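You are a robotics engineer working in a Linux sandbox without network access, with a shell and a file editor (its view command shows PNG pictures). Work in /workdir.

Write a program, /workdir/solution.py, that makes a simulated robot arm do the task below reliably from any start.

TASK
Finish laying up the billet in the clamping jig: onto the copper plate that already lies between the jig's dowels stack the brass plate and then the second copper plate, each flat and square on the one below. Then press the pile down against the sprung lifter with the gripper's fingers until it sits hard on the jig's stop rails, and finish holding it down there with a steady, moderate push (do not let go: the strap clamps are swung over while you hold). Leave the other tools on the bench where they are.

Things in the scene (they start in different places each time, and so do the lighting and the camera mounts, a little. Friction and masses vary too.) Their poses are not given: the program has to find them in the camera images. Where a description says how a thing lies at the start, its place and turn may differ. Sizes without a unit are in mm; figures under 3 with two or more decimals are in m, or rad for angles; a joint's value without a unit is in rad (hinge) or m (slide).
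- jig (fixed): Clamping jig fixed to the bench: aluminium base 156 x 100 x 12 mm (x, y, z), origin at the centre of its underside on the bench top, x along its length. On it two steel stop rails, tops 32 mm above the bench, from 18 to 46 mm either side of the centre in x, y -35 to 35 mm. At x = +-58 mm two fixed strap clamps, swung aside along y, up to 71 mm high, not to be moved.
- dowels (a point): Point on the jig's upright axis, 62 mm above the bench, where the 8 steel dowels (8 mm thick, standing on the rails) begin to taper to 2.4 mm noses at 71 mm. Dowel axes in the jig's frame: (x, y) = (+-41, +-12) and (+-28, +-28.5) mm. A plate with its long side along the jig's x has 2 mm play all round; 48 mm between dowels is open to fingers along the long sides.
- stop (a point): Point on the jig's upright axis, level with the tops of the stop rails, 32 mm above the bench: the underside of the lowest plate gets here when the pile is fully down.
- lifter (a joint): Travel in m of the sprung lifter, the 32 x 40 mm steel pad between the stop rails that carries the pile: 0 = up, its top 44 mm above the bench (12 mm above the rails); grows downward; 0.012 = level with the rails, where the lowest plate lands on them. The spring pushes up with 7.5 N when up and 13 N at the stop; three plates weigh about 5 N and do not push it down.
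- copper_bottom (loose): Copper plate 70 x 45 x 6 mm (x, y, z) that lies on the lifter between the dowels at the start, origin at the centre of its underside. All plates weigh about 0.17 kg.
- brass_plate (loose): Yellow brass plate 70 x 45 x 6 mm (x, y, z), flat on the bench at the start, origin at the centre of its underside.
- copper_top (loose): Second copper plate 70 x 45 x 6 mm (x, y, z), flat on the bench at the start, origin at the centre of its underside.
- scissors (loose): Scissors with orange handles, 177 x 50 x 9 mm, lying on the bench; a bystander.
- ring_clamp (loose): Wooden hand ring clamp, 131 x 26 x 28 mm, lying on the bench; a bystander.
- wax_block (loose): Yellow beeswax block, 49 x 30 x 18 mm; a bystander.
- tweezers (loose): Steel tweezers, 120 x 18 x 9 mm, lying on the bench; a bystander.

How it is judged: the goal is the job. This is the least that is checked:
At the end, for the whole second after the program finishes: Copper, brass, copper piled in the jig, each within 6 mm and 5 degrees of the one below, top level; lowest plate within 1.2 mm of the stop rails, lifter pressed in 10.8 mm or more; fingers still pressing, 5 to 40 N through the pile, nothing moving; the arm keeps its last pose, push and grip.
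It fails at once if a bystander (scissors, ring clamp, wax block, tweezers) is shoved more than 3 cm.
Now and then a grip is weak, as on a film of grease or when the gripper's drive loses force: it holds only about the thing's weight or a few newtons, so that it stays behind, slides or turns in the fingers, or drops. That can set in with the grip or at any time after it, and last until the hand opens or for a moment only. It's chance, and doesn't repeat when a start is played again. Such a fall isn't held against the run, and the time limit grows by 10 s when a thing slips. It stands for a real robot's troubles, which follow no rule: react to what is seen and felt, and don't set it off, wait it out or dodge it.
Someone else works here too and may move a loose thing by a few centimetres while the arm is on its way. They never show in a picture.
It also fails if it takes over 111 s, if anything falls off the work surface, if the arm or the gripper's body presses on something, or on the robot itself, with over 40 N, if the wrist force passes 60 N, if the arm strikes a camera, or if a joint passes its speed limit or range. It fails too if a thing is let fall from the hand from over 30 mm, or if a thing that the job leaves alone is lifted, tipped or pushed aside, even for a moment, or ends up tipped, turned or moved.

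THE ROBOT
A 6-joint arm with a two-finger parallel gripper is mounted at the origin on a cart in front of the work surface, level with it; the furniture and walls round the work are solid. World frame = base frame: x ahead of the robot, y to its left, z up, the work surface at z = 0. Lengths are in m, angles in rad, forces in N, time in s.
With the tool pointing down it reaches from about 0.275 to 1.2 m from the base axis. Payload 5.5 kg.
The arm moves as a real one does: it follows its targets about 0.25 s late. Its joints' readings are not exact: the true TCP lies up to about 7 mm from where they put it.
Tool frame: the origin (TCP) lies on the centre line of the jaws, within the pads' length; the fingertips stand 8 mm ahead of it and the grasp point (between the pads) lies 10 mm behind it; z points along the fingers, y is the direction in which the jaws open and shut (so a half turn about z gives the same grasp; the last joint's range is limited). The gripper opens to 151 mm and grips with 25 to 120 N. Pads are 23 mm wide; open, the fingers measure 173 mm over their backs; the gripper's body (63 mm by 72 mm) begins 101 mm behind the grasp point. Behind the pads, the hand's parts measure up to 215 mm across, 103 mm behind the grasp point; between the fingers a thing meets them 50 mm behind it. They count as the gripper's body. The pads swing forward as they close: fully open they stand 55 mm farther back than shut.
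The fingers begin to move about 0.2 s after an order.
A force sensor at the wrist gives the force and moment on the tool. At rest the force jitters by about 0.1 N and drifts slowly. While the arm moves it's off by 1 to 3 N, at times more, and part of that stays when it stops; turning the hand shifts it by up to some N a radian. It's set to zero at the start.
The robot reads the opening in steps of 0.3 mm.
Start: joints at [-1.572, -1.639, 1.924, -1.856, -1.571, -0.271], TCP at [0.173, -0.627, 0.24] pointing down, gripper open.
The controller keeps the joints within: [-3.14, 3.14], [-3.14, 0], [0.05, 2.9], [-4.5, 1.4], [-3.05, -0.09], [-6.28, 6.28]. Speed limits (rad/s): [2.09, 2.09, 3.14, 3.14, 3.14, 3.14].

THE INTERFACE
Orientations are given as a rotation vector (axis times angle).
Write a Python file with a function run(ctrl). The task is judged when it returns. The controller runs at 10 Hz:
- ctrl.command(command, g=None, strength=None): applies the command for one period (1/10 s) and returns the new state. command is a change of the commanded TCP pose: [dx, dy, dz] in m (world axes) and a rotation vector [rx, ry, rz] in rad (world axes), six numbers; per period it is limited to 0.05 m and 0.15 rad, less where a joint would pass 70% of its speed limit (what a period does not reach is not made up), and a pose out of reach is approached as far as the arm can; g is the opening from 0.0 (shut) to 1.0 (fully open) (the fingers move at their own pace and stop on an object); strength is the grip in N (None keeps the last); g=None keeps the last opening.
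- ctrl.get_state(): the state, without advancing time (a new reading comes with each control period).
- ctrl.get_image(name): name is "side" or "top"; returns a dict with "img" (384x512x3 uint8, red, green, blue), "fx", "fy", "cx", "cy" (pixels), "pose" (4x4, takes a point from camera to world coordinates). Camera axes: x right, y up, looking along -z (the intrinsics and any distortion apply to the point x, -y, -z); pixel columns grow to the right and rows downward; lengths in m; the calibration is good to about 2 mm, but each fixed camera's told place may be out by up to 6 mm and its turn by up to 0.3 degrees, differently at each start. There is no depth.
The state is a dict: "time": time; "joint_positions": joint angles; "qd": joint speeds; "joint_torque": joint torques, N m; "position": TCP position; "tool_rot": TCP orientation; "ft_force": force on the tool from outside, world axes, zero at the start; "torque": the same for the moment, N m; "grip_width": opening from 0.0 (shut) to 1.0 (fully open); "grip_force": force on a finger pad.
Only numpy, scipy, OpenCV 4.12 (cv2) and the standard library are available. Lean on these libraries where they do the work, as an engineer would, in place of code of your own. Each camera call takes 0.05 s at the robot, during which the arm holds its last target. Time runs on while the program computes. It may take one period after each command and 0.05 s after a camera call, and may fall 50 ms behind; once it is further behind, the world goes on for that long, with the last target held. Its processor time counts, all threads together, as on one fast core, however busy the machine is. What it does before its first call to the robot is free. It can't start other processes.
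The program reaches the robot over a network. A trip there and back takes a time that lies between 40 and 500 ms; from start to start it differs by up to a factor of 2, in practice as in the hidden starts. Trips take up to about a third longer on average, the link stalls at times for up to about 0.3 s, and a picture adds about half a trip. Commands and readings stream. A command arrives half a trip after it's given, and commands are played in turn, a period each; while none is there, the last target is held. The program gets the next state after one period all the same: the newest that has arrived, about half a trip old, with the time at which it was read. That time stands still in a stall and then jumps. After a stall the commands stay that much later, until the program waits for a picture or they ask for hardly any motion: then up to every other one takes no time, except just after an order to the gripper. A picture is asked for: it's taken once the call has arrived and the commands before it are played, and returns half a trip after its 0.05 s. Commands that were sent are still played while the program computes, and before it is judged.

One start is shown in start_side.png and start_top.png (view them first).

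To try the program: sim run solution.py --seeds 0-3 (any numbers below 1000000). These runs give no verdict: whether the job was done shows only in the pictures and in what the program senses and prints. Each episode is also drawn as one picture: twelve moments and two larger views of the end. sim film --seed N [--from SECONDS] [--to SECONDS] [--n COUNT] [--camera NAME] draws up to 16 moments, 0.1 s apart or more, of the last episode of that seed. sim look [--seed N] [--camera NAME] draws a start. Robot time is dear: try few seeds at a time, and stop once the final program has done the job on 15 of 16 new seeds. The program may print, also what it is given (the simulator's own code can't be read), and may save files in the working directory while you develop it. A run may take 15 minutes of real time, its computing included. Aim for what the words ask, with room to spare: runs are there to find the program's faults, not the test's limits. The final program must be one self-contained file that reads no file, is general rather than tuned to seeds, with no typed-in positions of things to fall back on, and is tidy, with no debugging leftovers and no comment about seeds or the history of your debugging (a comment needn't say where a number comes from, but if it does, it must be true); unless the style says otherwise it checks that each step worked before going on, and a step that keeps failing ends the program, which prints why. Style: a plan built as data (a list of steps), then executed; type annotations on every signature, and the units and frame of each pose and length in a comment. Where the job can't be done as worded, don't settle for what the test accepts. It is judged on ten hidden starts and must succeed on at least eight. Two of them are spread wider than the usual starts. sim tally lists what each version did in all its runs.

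View /workdir/start_side.png

View /workdir/start_top.png

```bash
cd /workdir; ls -la; sim --help; sim run --help; sim look --help; sim film --help; python3 -V; nproc
```

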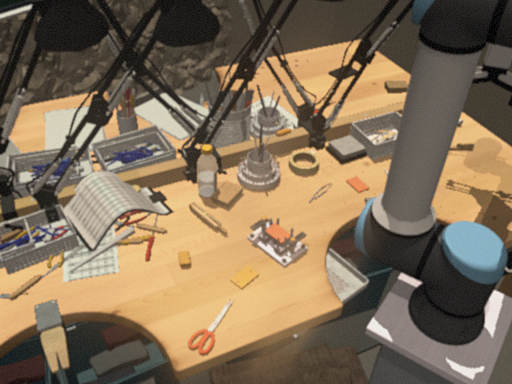

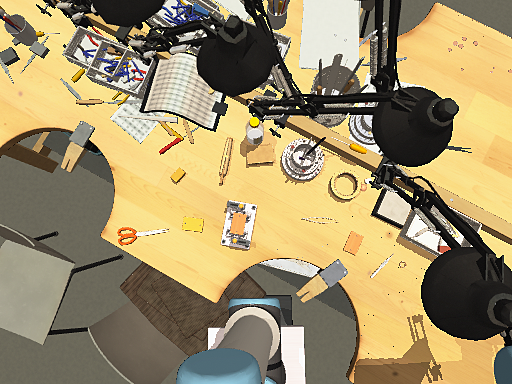

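```text
total 716
drwxr-xr-x  3 agent agent   4096 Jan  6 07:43 .
drwxr-xr-x 23 root  root    4096 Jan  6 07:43 ..
drwxr-xr-x  2 agent agent   4096 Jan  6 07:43 pics
-rw-r--r--  1 agent agent 365313 Jan  1  1970 start_side.png
-rw-r--r--  1 agent agent 351086 Jan  1  1970 start_top.png
usage: sim [-h] {run,look,film,tally} ...

positional arguments:
  {run,look,film,tally}

options:
  -h, --help            show this help message and exit
usage: sim run [-h] [--seeds SEEDS] [--film] program

positional arguments:
  program

options:
  -h, --help     show this help message and exit
  --seeds SEEDS
  --film
usage: sim look [-h] [--seed SEED] [--camera CAMERA]

options:
  -h, --help       show this help message and exit
  --seed SEED
  --camera CAMERA
usage: sim film [-h] [--seed SEED] [--from START] [--to STOP] [--n N]
                [--camera CAMERA]

options:
  -h, --help       show this help message and exit
  --seed SEED
  --from START
  --to STOP
  --n N
  --camera CAMERA
Python 3.13.15
4
```

```bash
cd /workdir; cat > probe.py <<'E'
import numpy as np, cv2, pickle, time, os
def run(ctrl):
    s=ctrl.get_state(); print(s)
    d={}
    for n in ("top","side"):
        d[n]=[ctrl.get_image(n) for _ in range(3)]
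        print(n,{k:v for k,v in d[n][0].items() if k!='img'})
    print(ctrl.get_state()['time'])
    for i in range(5): print(ctrl.command([0]*6)['time'])
    os.makedirs('data',exist_ok=True)
    pickle.dump(d,open('data/s_%d.pkl'%len(os.listdir('data')),'wb'))
E
sim run probe.py --seeds 0-1; ls pics data; sim look --seed 2; sim tally
```

```text
seed 0: ran (3.45 s)
  peaks (forces smoothed over 0.04 s; joint_speed as a share of its limit): {'wrist_N': 0.05, 'joint_speed': 0.0}
  printed:
    {'time': 0.0, 'joint_positions': array([-1.57201356, -1.63870737,  1.92422589, -1.85629498, -1.57079997,
           -0.27103536]), 'qd': array([ 8.07830450e-04, -3.44494253e-04, -1.02813149e-03, -5.95900696e-04,
           -6.49055386e-04, -1.96601180e-05]), 'joint_torque': array([ 2.01529562e-02, -4.06571280e+01, -4.70589147e+01, -4.53148405e+00,
           -5.57075073e-03,  9.82286624e-03]), 'position': array([ 0.17323611, -0.62648955,  0.23999759]), 'tool_rot': array([-2.50002997e+00,  1.90246391e+00,  2.34426337e-05]), 'ft_force': array([0., 0., 0.]), 'torque': array([-3.72108151e-05, -5.23568056e-04,  3.16711762e-04]), 'grip_force': 0.0, 'grip_width': 0.9990716180371354}
    top {'fx': 401.2915381654271, 'fy': 401.2915381654271, 'cx': 256.4957161847167, 'cy': 190.49653308547843, 'pose': array([[ 0.00260717,  0.98602425, -0.16658144,  0.40124043],
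           [-0.99999413,  0.00294129,  0.00175907,  0.00914175],
           [ 0.00222445,  0.16657587,  0.98602613,  1.36378805],
           [ 0.        ,  0.        ,  0.        ,  1.        ]])}
    side {'fx': 510.5407353640649, 'fy': 510.5407353640649, 'cx': 252.8356550847891, 'cy': 200.10384883154626, 'pose': array([[-0.83273082,  0.35819742, -0.42220136, -0.05481738],
           [-0.55355583, -0.55463076,  0.62125733,  0.94085922],
           [-0.01163309,  0.75105215,  0.6601404 ,  1.08748027],
           [ 0.        ,  0.        ,  0.        ,  1.        ]])}
    1.5083
    1.6083
    1.7083
    1.8083
    1.9083
    2.0083
seed 1: ran (3.85 s)
  peaks (forces smoothed over 0.04 s; joint_speed as a share of its limit): {'wrist_N': 0.05, 'joint_speed': 0.0}
  printed:
    {'time': 0.0, 'joint_positions': array([-1.57199711, -1.63869229,  1.92420295, -1.85631135, -1.57079533,
           -0.27099184]), 'qd': array([-6.70067460e-06,  2.29693382e-04, -8.54406047e-04, -1.54700262e-04,
            1.61753048e-03,  1.00809111e-03]), 'joint_torque': array([ 2.54948223e-02, -4.06894303e+01, -4.70467227e+01, -4.52782578e+00,
            2.16502099e-02,  2.29089771e-02]), 'position': array([ 0.17324822, -0.62650669,  0.24000544]), 'tool_rot': array([ 2.50001278e+00, -1.90250426e+00,  5.39964209e-06]), 'ft_force': array([0., 0., 0.]), 'torque': array([0.00606845, 0.0040454 , 0.00228666]), 'grip_force': 0.0, 'grip_width': 0.9990716180371354}
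    top {'fx': 401.2915381654271, 'fy': 401.2915381654271, 'cx': 256.4957161847167, 'cy': 190.49653308547843, 'pose': array([[-0.01912791,  0.98963788, -0.14230597,  0.40101666],
           [-0.99980929, -0.01837226,  0.00662219, -0.00154884],
           [ 0.00393909,  0.1424055 ,  0.98980056,  1.3593043 ],
           [ 0.        ,  0.        ,  0.        ,  1.        ]])}
    side {'fx': 510.5407353640649, 'fy': 510.5407353640649, 'cx': 252.8356550847891, 'cy': 200.10384883154626, 'pose': array([[-0.84142923,  0.35920825, -0.40369082, -0.03723508],
           [-0.5403398 , -0.5668506 ,  0.62186276,  0.94585083],
           [-0.00545415,  0.74138372,  0.67105918,  1.11068283],
           [ 0.        ,  0.        ,  0.        ,  1.        ]])}
    1.8667
    1.9667
    2.0667
    2.1667
    2.2667
    2.3667
seed 0 drawn, picture: /workdir/pics/film_2_0.png
seed 1 drawn, picture: /workdir/pics/film_2_1.png
2 run
data:
s_0.pkl
s_1.pkl

pics:
film_2_0.png
film_2_1.png
picture: /workdir/pics/look_1.png
version 1, probe.py: 2 runs, on seeds 0-1; peak wrist force 0 N, highest fall 0 mm, largest shift of a thing to be left alone 0 mm
The program as it stands hasn't run.
```

View /workdir/pics/film_2_0.png

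View /workdir/pics/look_1.png

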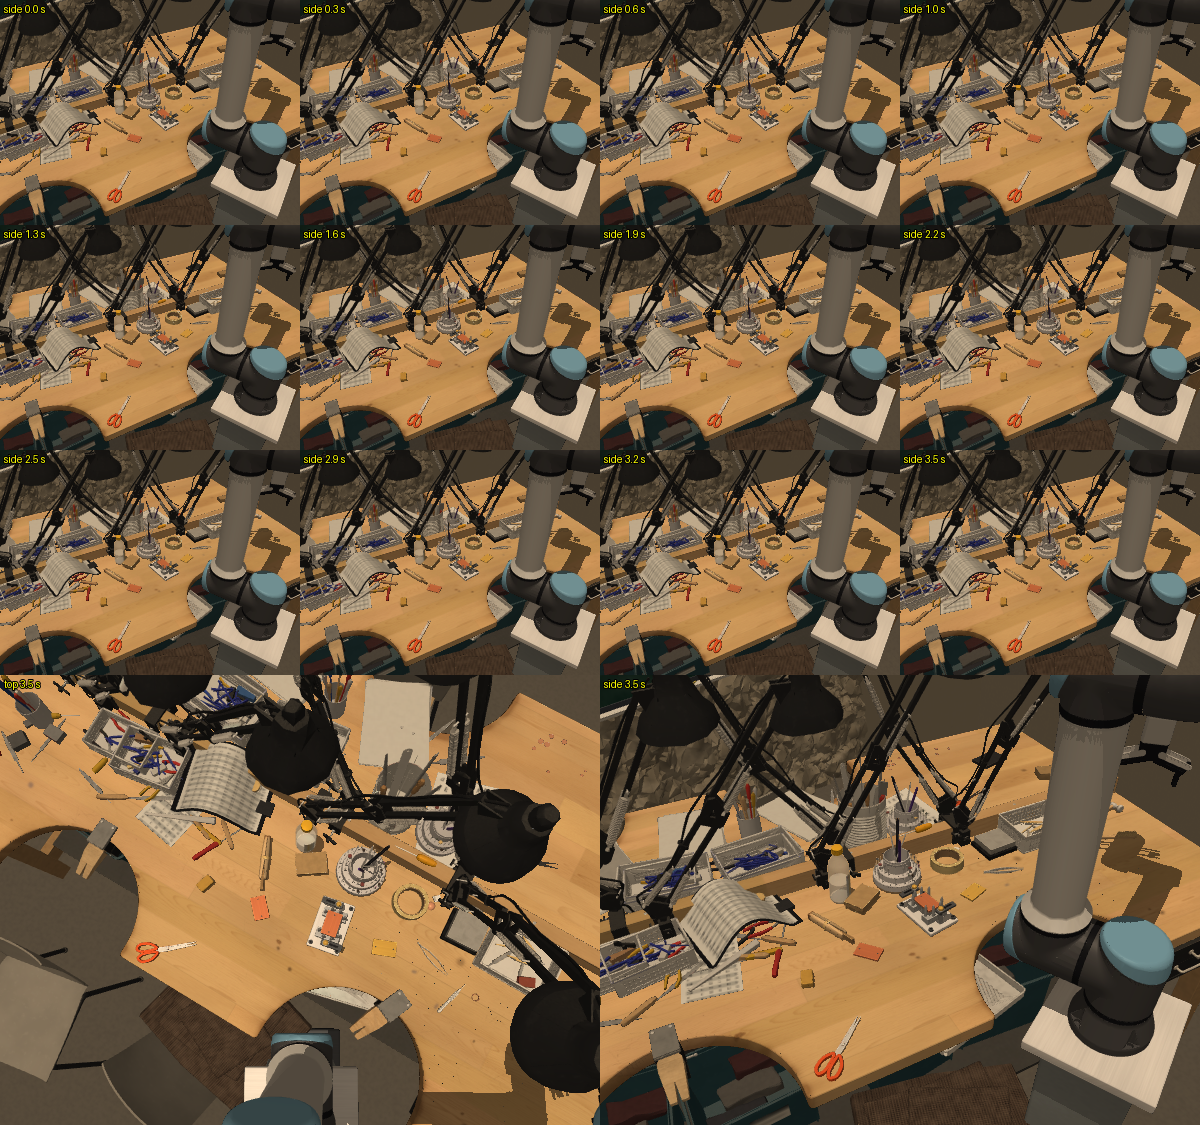

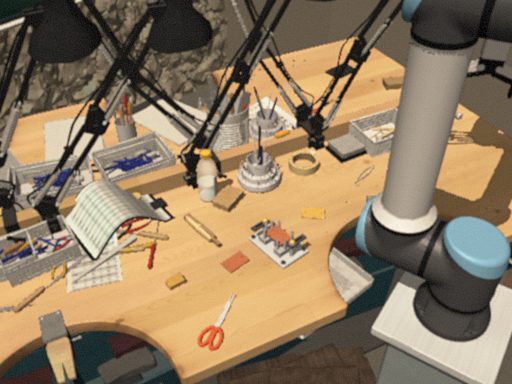

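```bash
cd /workdir; sed -i '/print/d; s/range(3)/range(2)/' probe.py; sed -i 's/    d={}/    d={}/' probe.py; cat probe.py; sim run probe.py --seeds 2-11 | grep ran
cat > viz.py <<'E'
import numpy as np, cv2, pickle,sys
def proj(c,P):
    T=np.linalg.inv(c['pose']); q=P@T[:3,:3].T+T[:3,3]
    return np.stack([c['cx']+c['fx']*q[...,0]/-q[...,2], c['cy']+c['fy']*q[...,1]/q[...,2]],-1)
def ortho(c,x0,x1,y0,y1,z,res,img=None):
    xs=np.arange(x1,x0,-res); ys=np.arange(y1,y0,-res)
    X,Y=np.meshgrid(xs,ys,indexing='ij'); uv=proj(c,np.stack([X,Y,0*X+z],-1)).astype(np.float32)
    return cv2.remap(c['img'] if img is None else img,uv[...,0],uv[...,1],cv2.INTER_CUBIC)
if __name__=='__main__':
  for n in('top','side'):
    t=[ortho(pickle.load(open(f'data/s_{i}.pkl','rb'))[n][0],.25,.85,-.5,.55,0,.0018) for i in range(12)]
    cv2.imwrite(f'o_{n}.png',np.vstack([np.hstack(t[i:i+3]) for i in range(0,12,3)])[...,::-1])
E
python3 viz.py
```

View /workdir/o_top.png

View /workdir/o_side.png

```text
import numpy as np, cv2, pickle, time, os
def run(ctrl):
    d={}
    for n in ("top","side"):
        d[n]=[ctrl.get_image(n) for _ in range(2)]
    os.makedirs('data',exist_ok=True)
    pickle.dump(d,open('data/s_%d.pkl'%len(os.listdir('data')),'wb'))
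seed 2: ran (2.43 s)
seed 3: ran (2.63 s)
seed 4: ran (2.38 s)
seed 5: ran (2.53 s)
seed 6: ran (2.52 s)
seed 7: ran (2.97 s)
seed 8: ran (2.66 s)
seed 9: ran (2.41 s)
seed 10: ran (2.42 s)
seed 11: ran (2.77 s)
```

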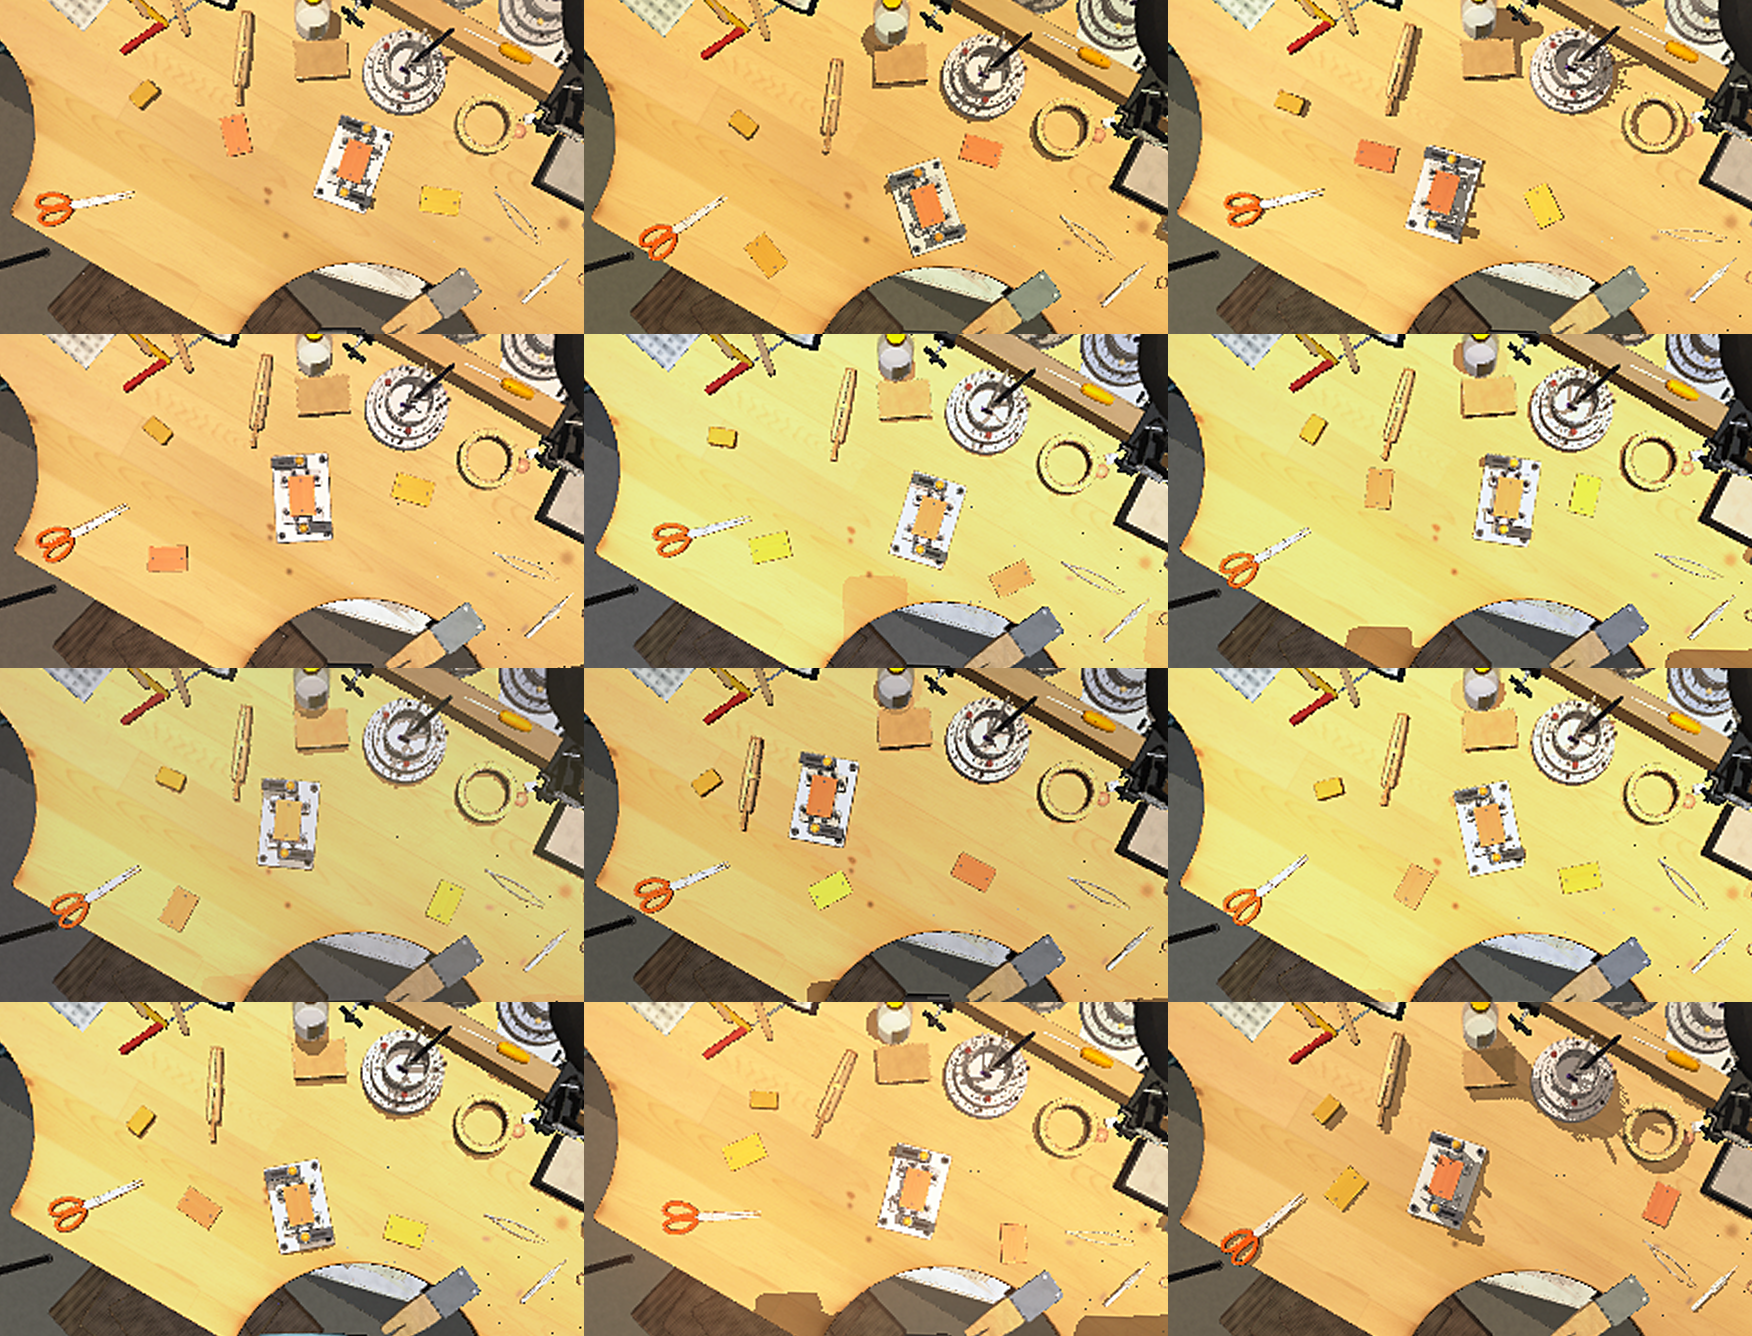

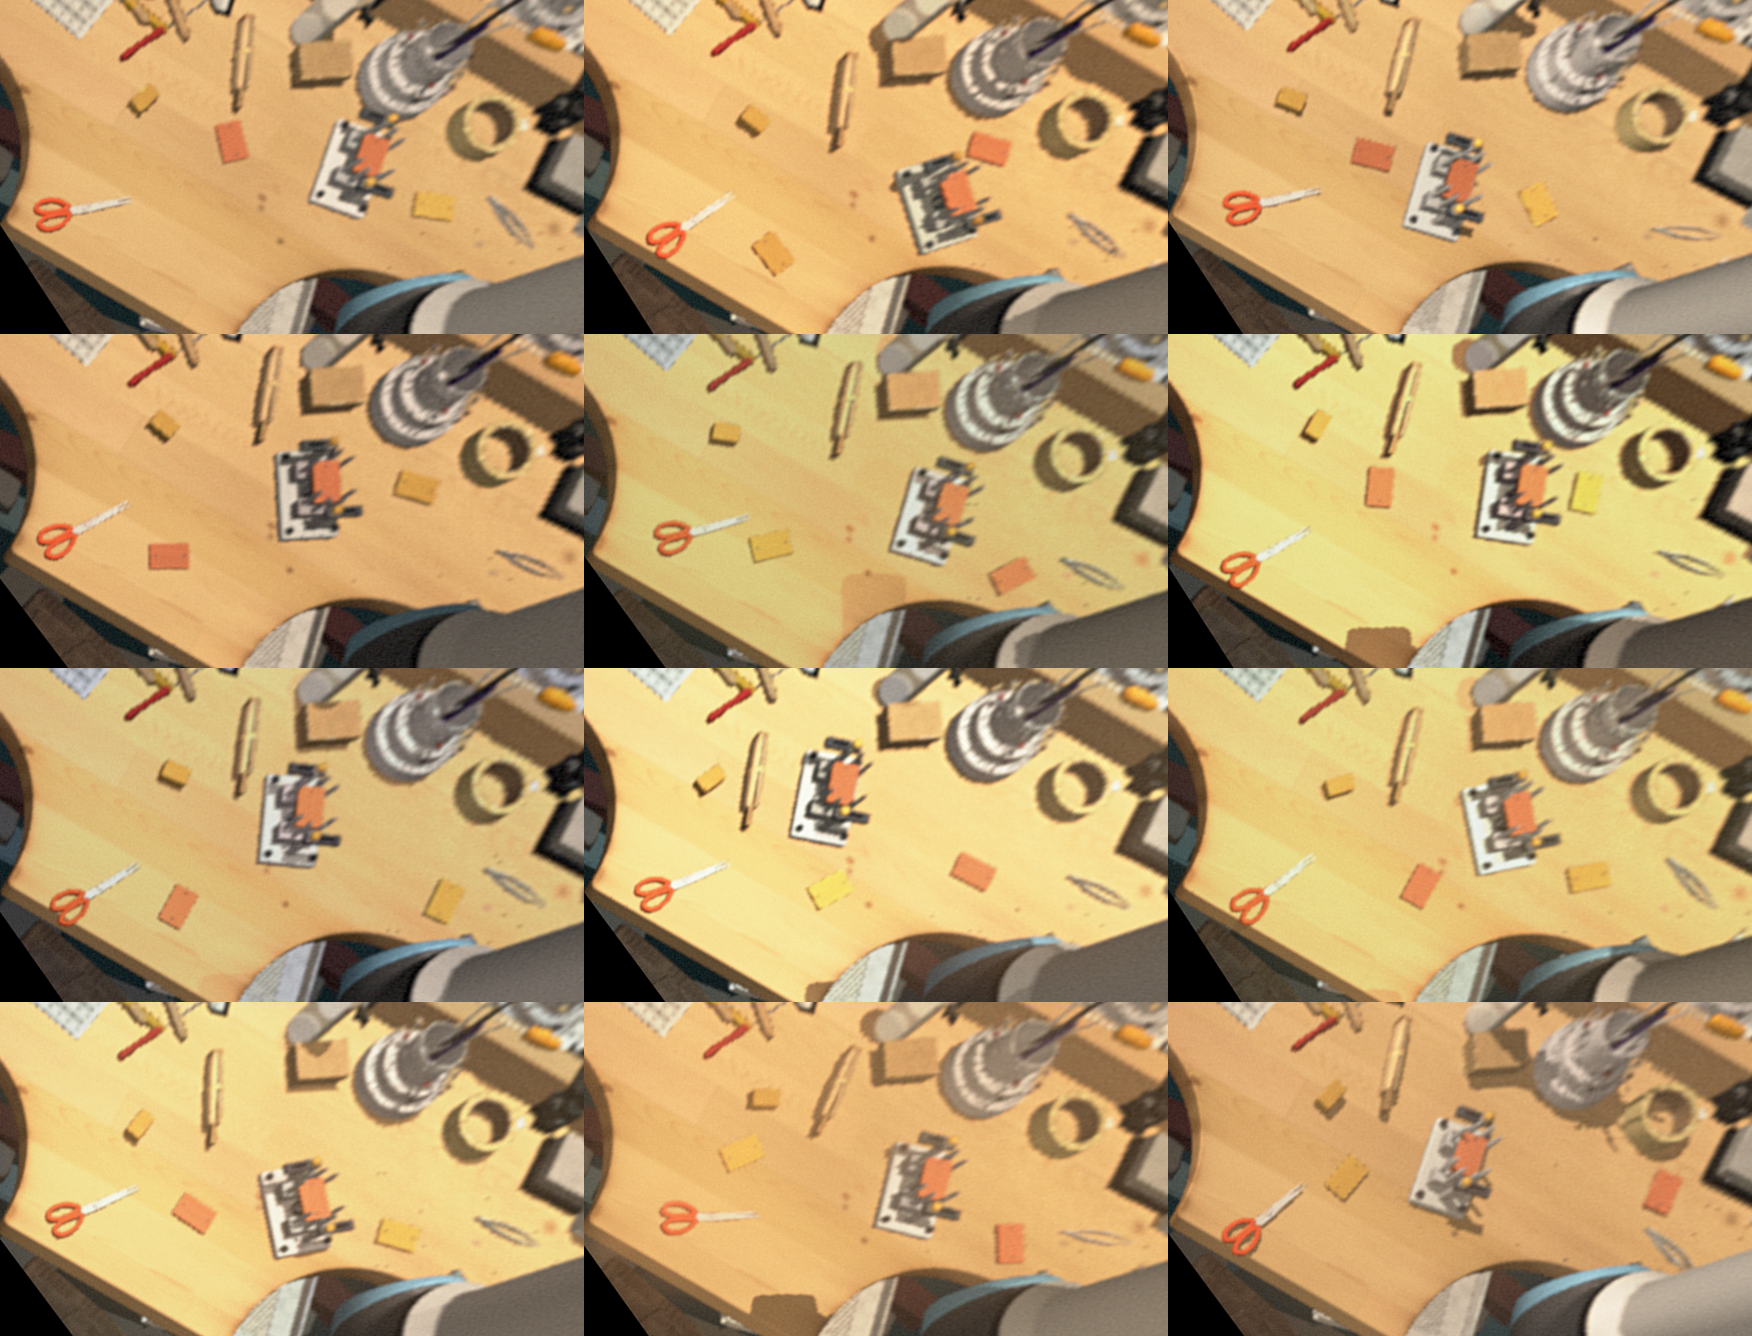

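```bash
cd /workdir; cat > v2.py <<'E'
from viz import *
J={0:(.555,-.087),1:(.478,-.066),2:(.5,.05),4:(.515,-.07),6:(.57,.03),11:(.53,.05)}
t=[]
for i,(x,y) in J.items():
    d=pickle.load(open(f'data/s_{i}.pkl','rb'))
    for n in('top','side'):
        c=d[n][0]; u,v=proj(c,np.array([x,y,.03])).astype(int)
        t.append(cv2.resize(c['img'][v-36:v+36,u-36:u+36],None,fx=6,fy=6,interpolation=cv2.INTER_NEAREST))
        print(n,np.std(d[n][0]['img'].astype(float)-d[n][1]['img'])/1.41)
cv2.imwrite('t.png',np.vstack([np.hstack(t[i:i+4]) for i in range(0,12,4)])[...,::-1])
E
python3 v2.py
```

View /workdir/t.png

```text
top 0.6046273972317302
side 2.9200498217929844
top 0.5864573871390432
side 2.894495272528634
top 0.5684289711653208
side 2.7972246679332677
top 0.5832845681159564
side 3.01254043330846
top 0.5652375690751352
side 3.126012473196485
top 0.586568050030884
side 2.7699787467504926
```

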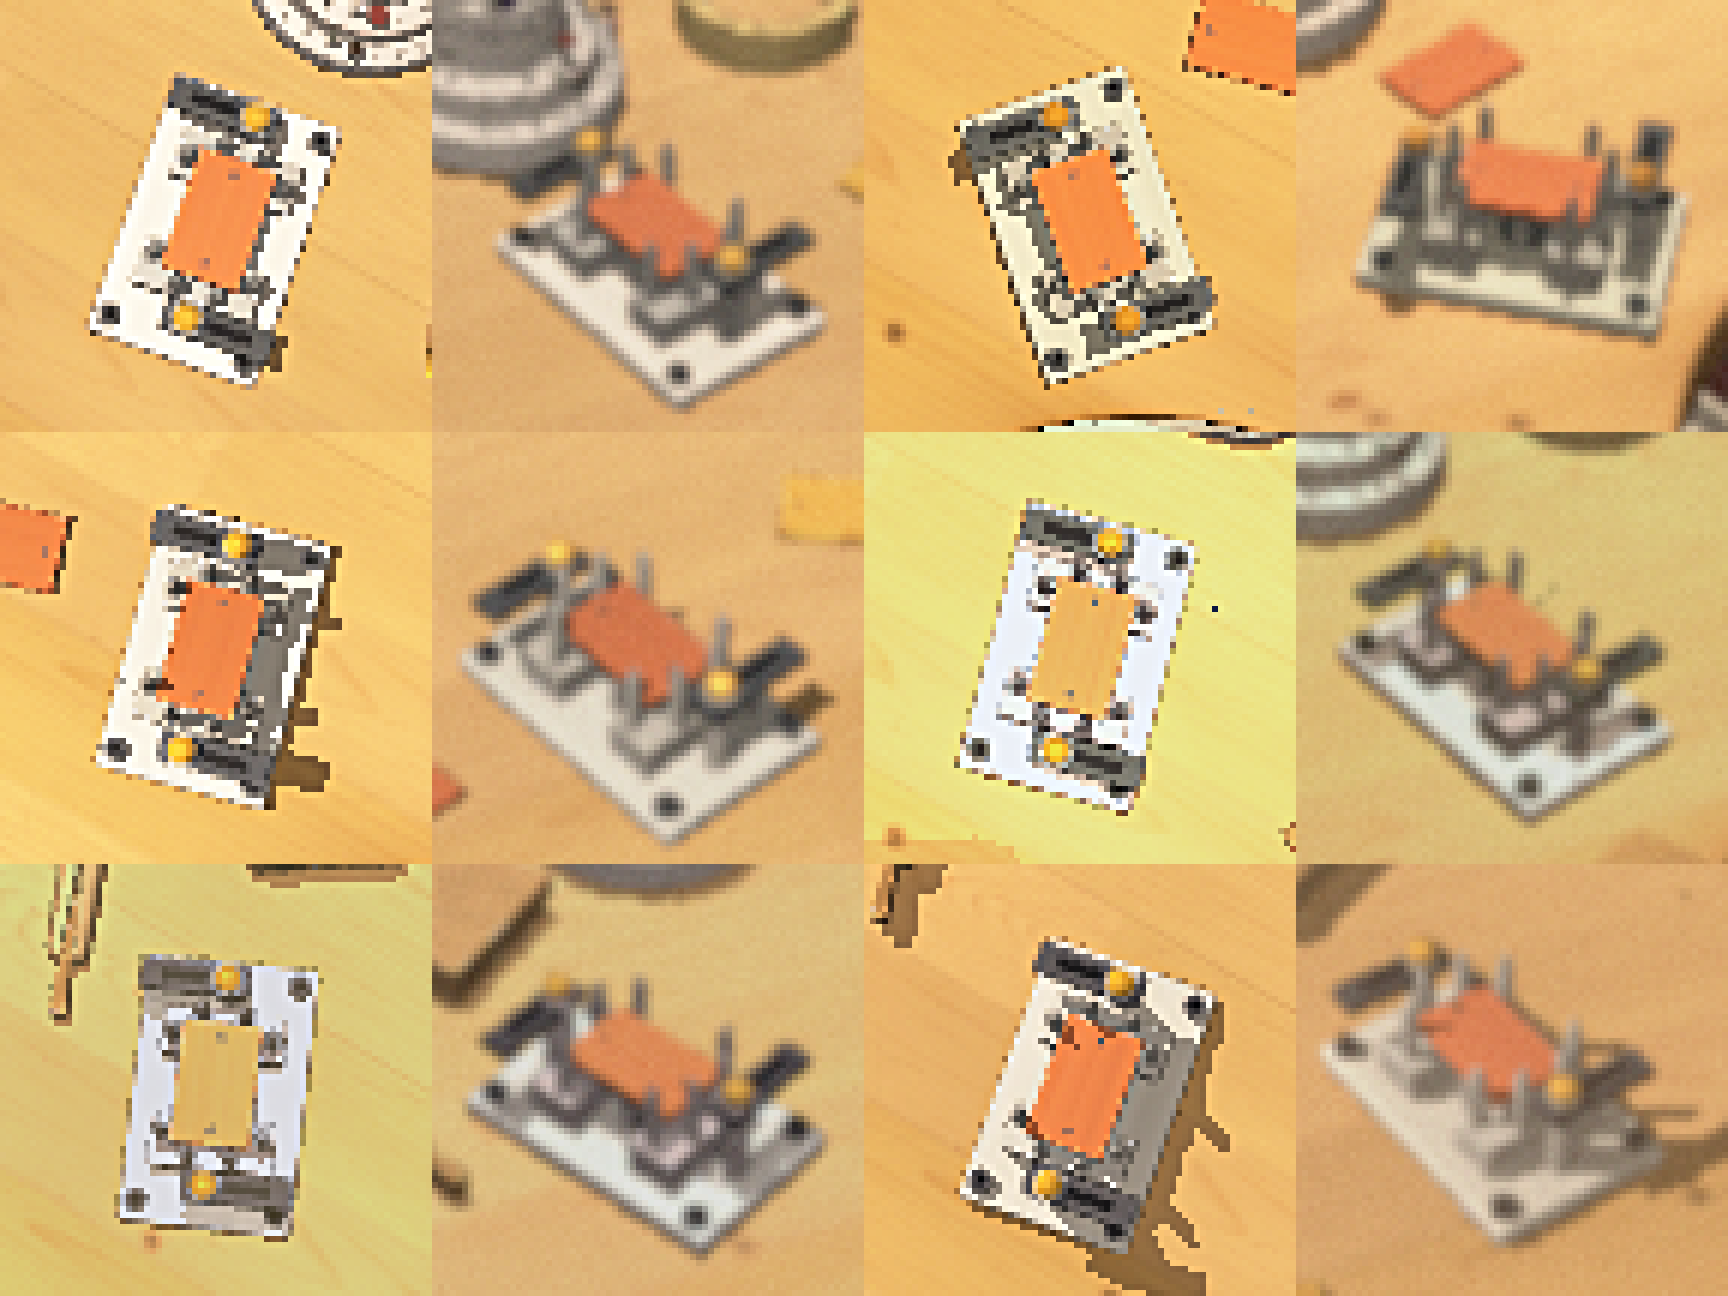

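```bash
cd /workdir; sim look --seed 0 --camera foo; cat > v3.py <<'E'
from viz import *
d=pickle.load(open(f'data/s_0.pkl','rb'))
a=[cv2.resize((255*(d[n][0]['img']/255.)**.6).astype(np.uint8),None,fx=2,fy=2,interpolation=cv2.INTER_CUBIC) for n in('top','side')]
c=d['top'][0]
for (u,v) in [(478,292),(425,135),(245,66)]:
    r=c['pose'][:3,:3]@np.array([(u-c['cx'])/c['fx'],-(v-c['cy'])/c['fy'],-1])
    cv2.circle(a[0],(2*u,2*v),4,(255,0,0),-1)
    for z in np.arange(.3,1.,.1):
        P=c['pose'][:3,3]+r*(z-c['pose'][2,3])/r[2]; p=proj(d['side'][0],P); print(u,P.round(2),p.round())
        cv2.circle(a[1],tuple((2*p).astype(int)),4,(255,0,0),-1)
cv2.imwrite('t.png',np.vstack(a)[...,::-1])
E
python3 v3.py
```

View /workdir/t.png

```text
478 [ 0.32 -0.57  0.3 ] [422.  81.]
478 [ 0.32 -0.51  0.4 ] [420.  57.]
478 [ 0.33 -0.46  0.5 ] [417.  30.]
478 [ 0.34 -0.4   0.6 ] [415.  -1.]
478 [ 0.35 -0.35  0.7 ] [412. -37.]
478 [ 0.36 -0.3   0.8 ] [409. -78.]
478 [ 0.36 -0.24  0.9 ] [ 404. -128.]
425 [ 0.74 -0.46  0.3 ] [289.  62.]
425 [ 0.71 -0.41  0.4 ] [292.  40.]
425 [ 0.67 -0.37  0.5 ] [295.  15.]
425 [ 0.64 -0.33  0.6 ] [299. -13.]
425 [ 0.61 -0.28  0.7 ] [303. -46.]
425 [ 0.58 -0.24  0.8 ] [308. -85.]
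425 [ 0.55 -0.19  0.9 ] [ 313. -132.]
245 [0.94 0.04 0.3 ] [144. 110.]
245 [0.89 0.04 0.4 ] [153.  84.]
245 [0.84 0.03 0.5 ] [162.  54.]
245 [0.79 0.03 0.6 ] [174.  19.]
245 [0.74 0.03 0.7 ] [187. -20.]
245 [0.69 0.03 0.8 ] [202. -65.]
245 [0.64 0.02 0.9 ] [ 219. -119.]
refused: cameras: side, top
```

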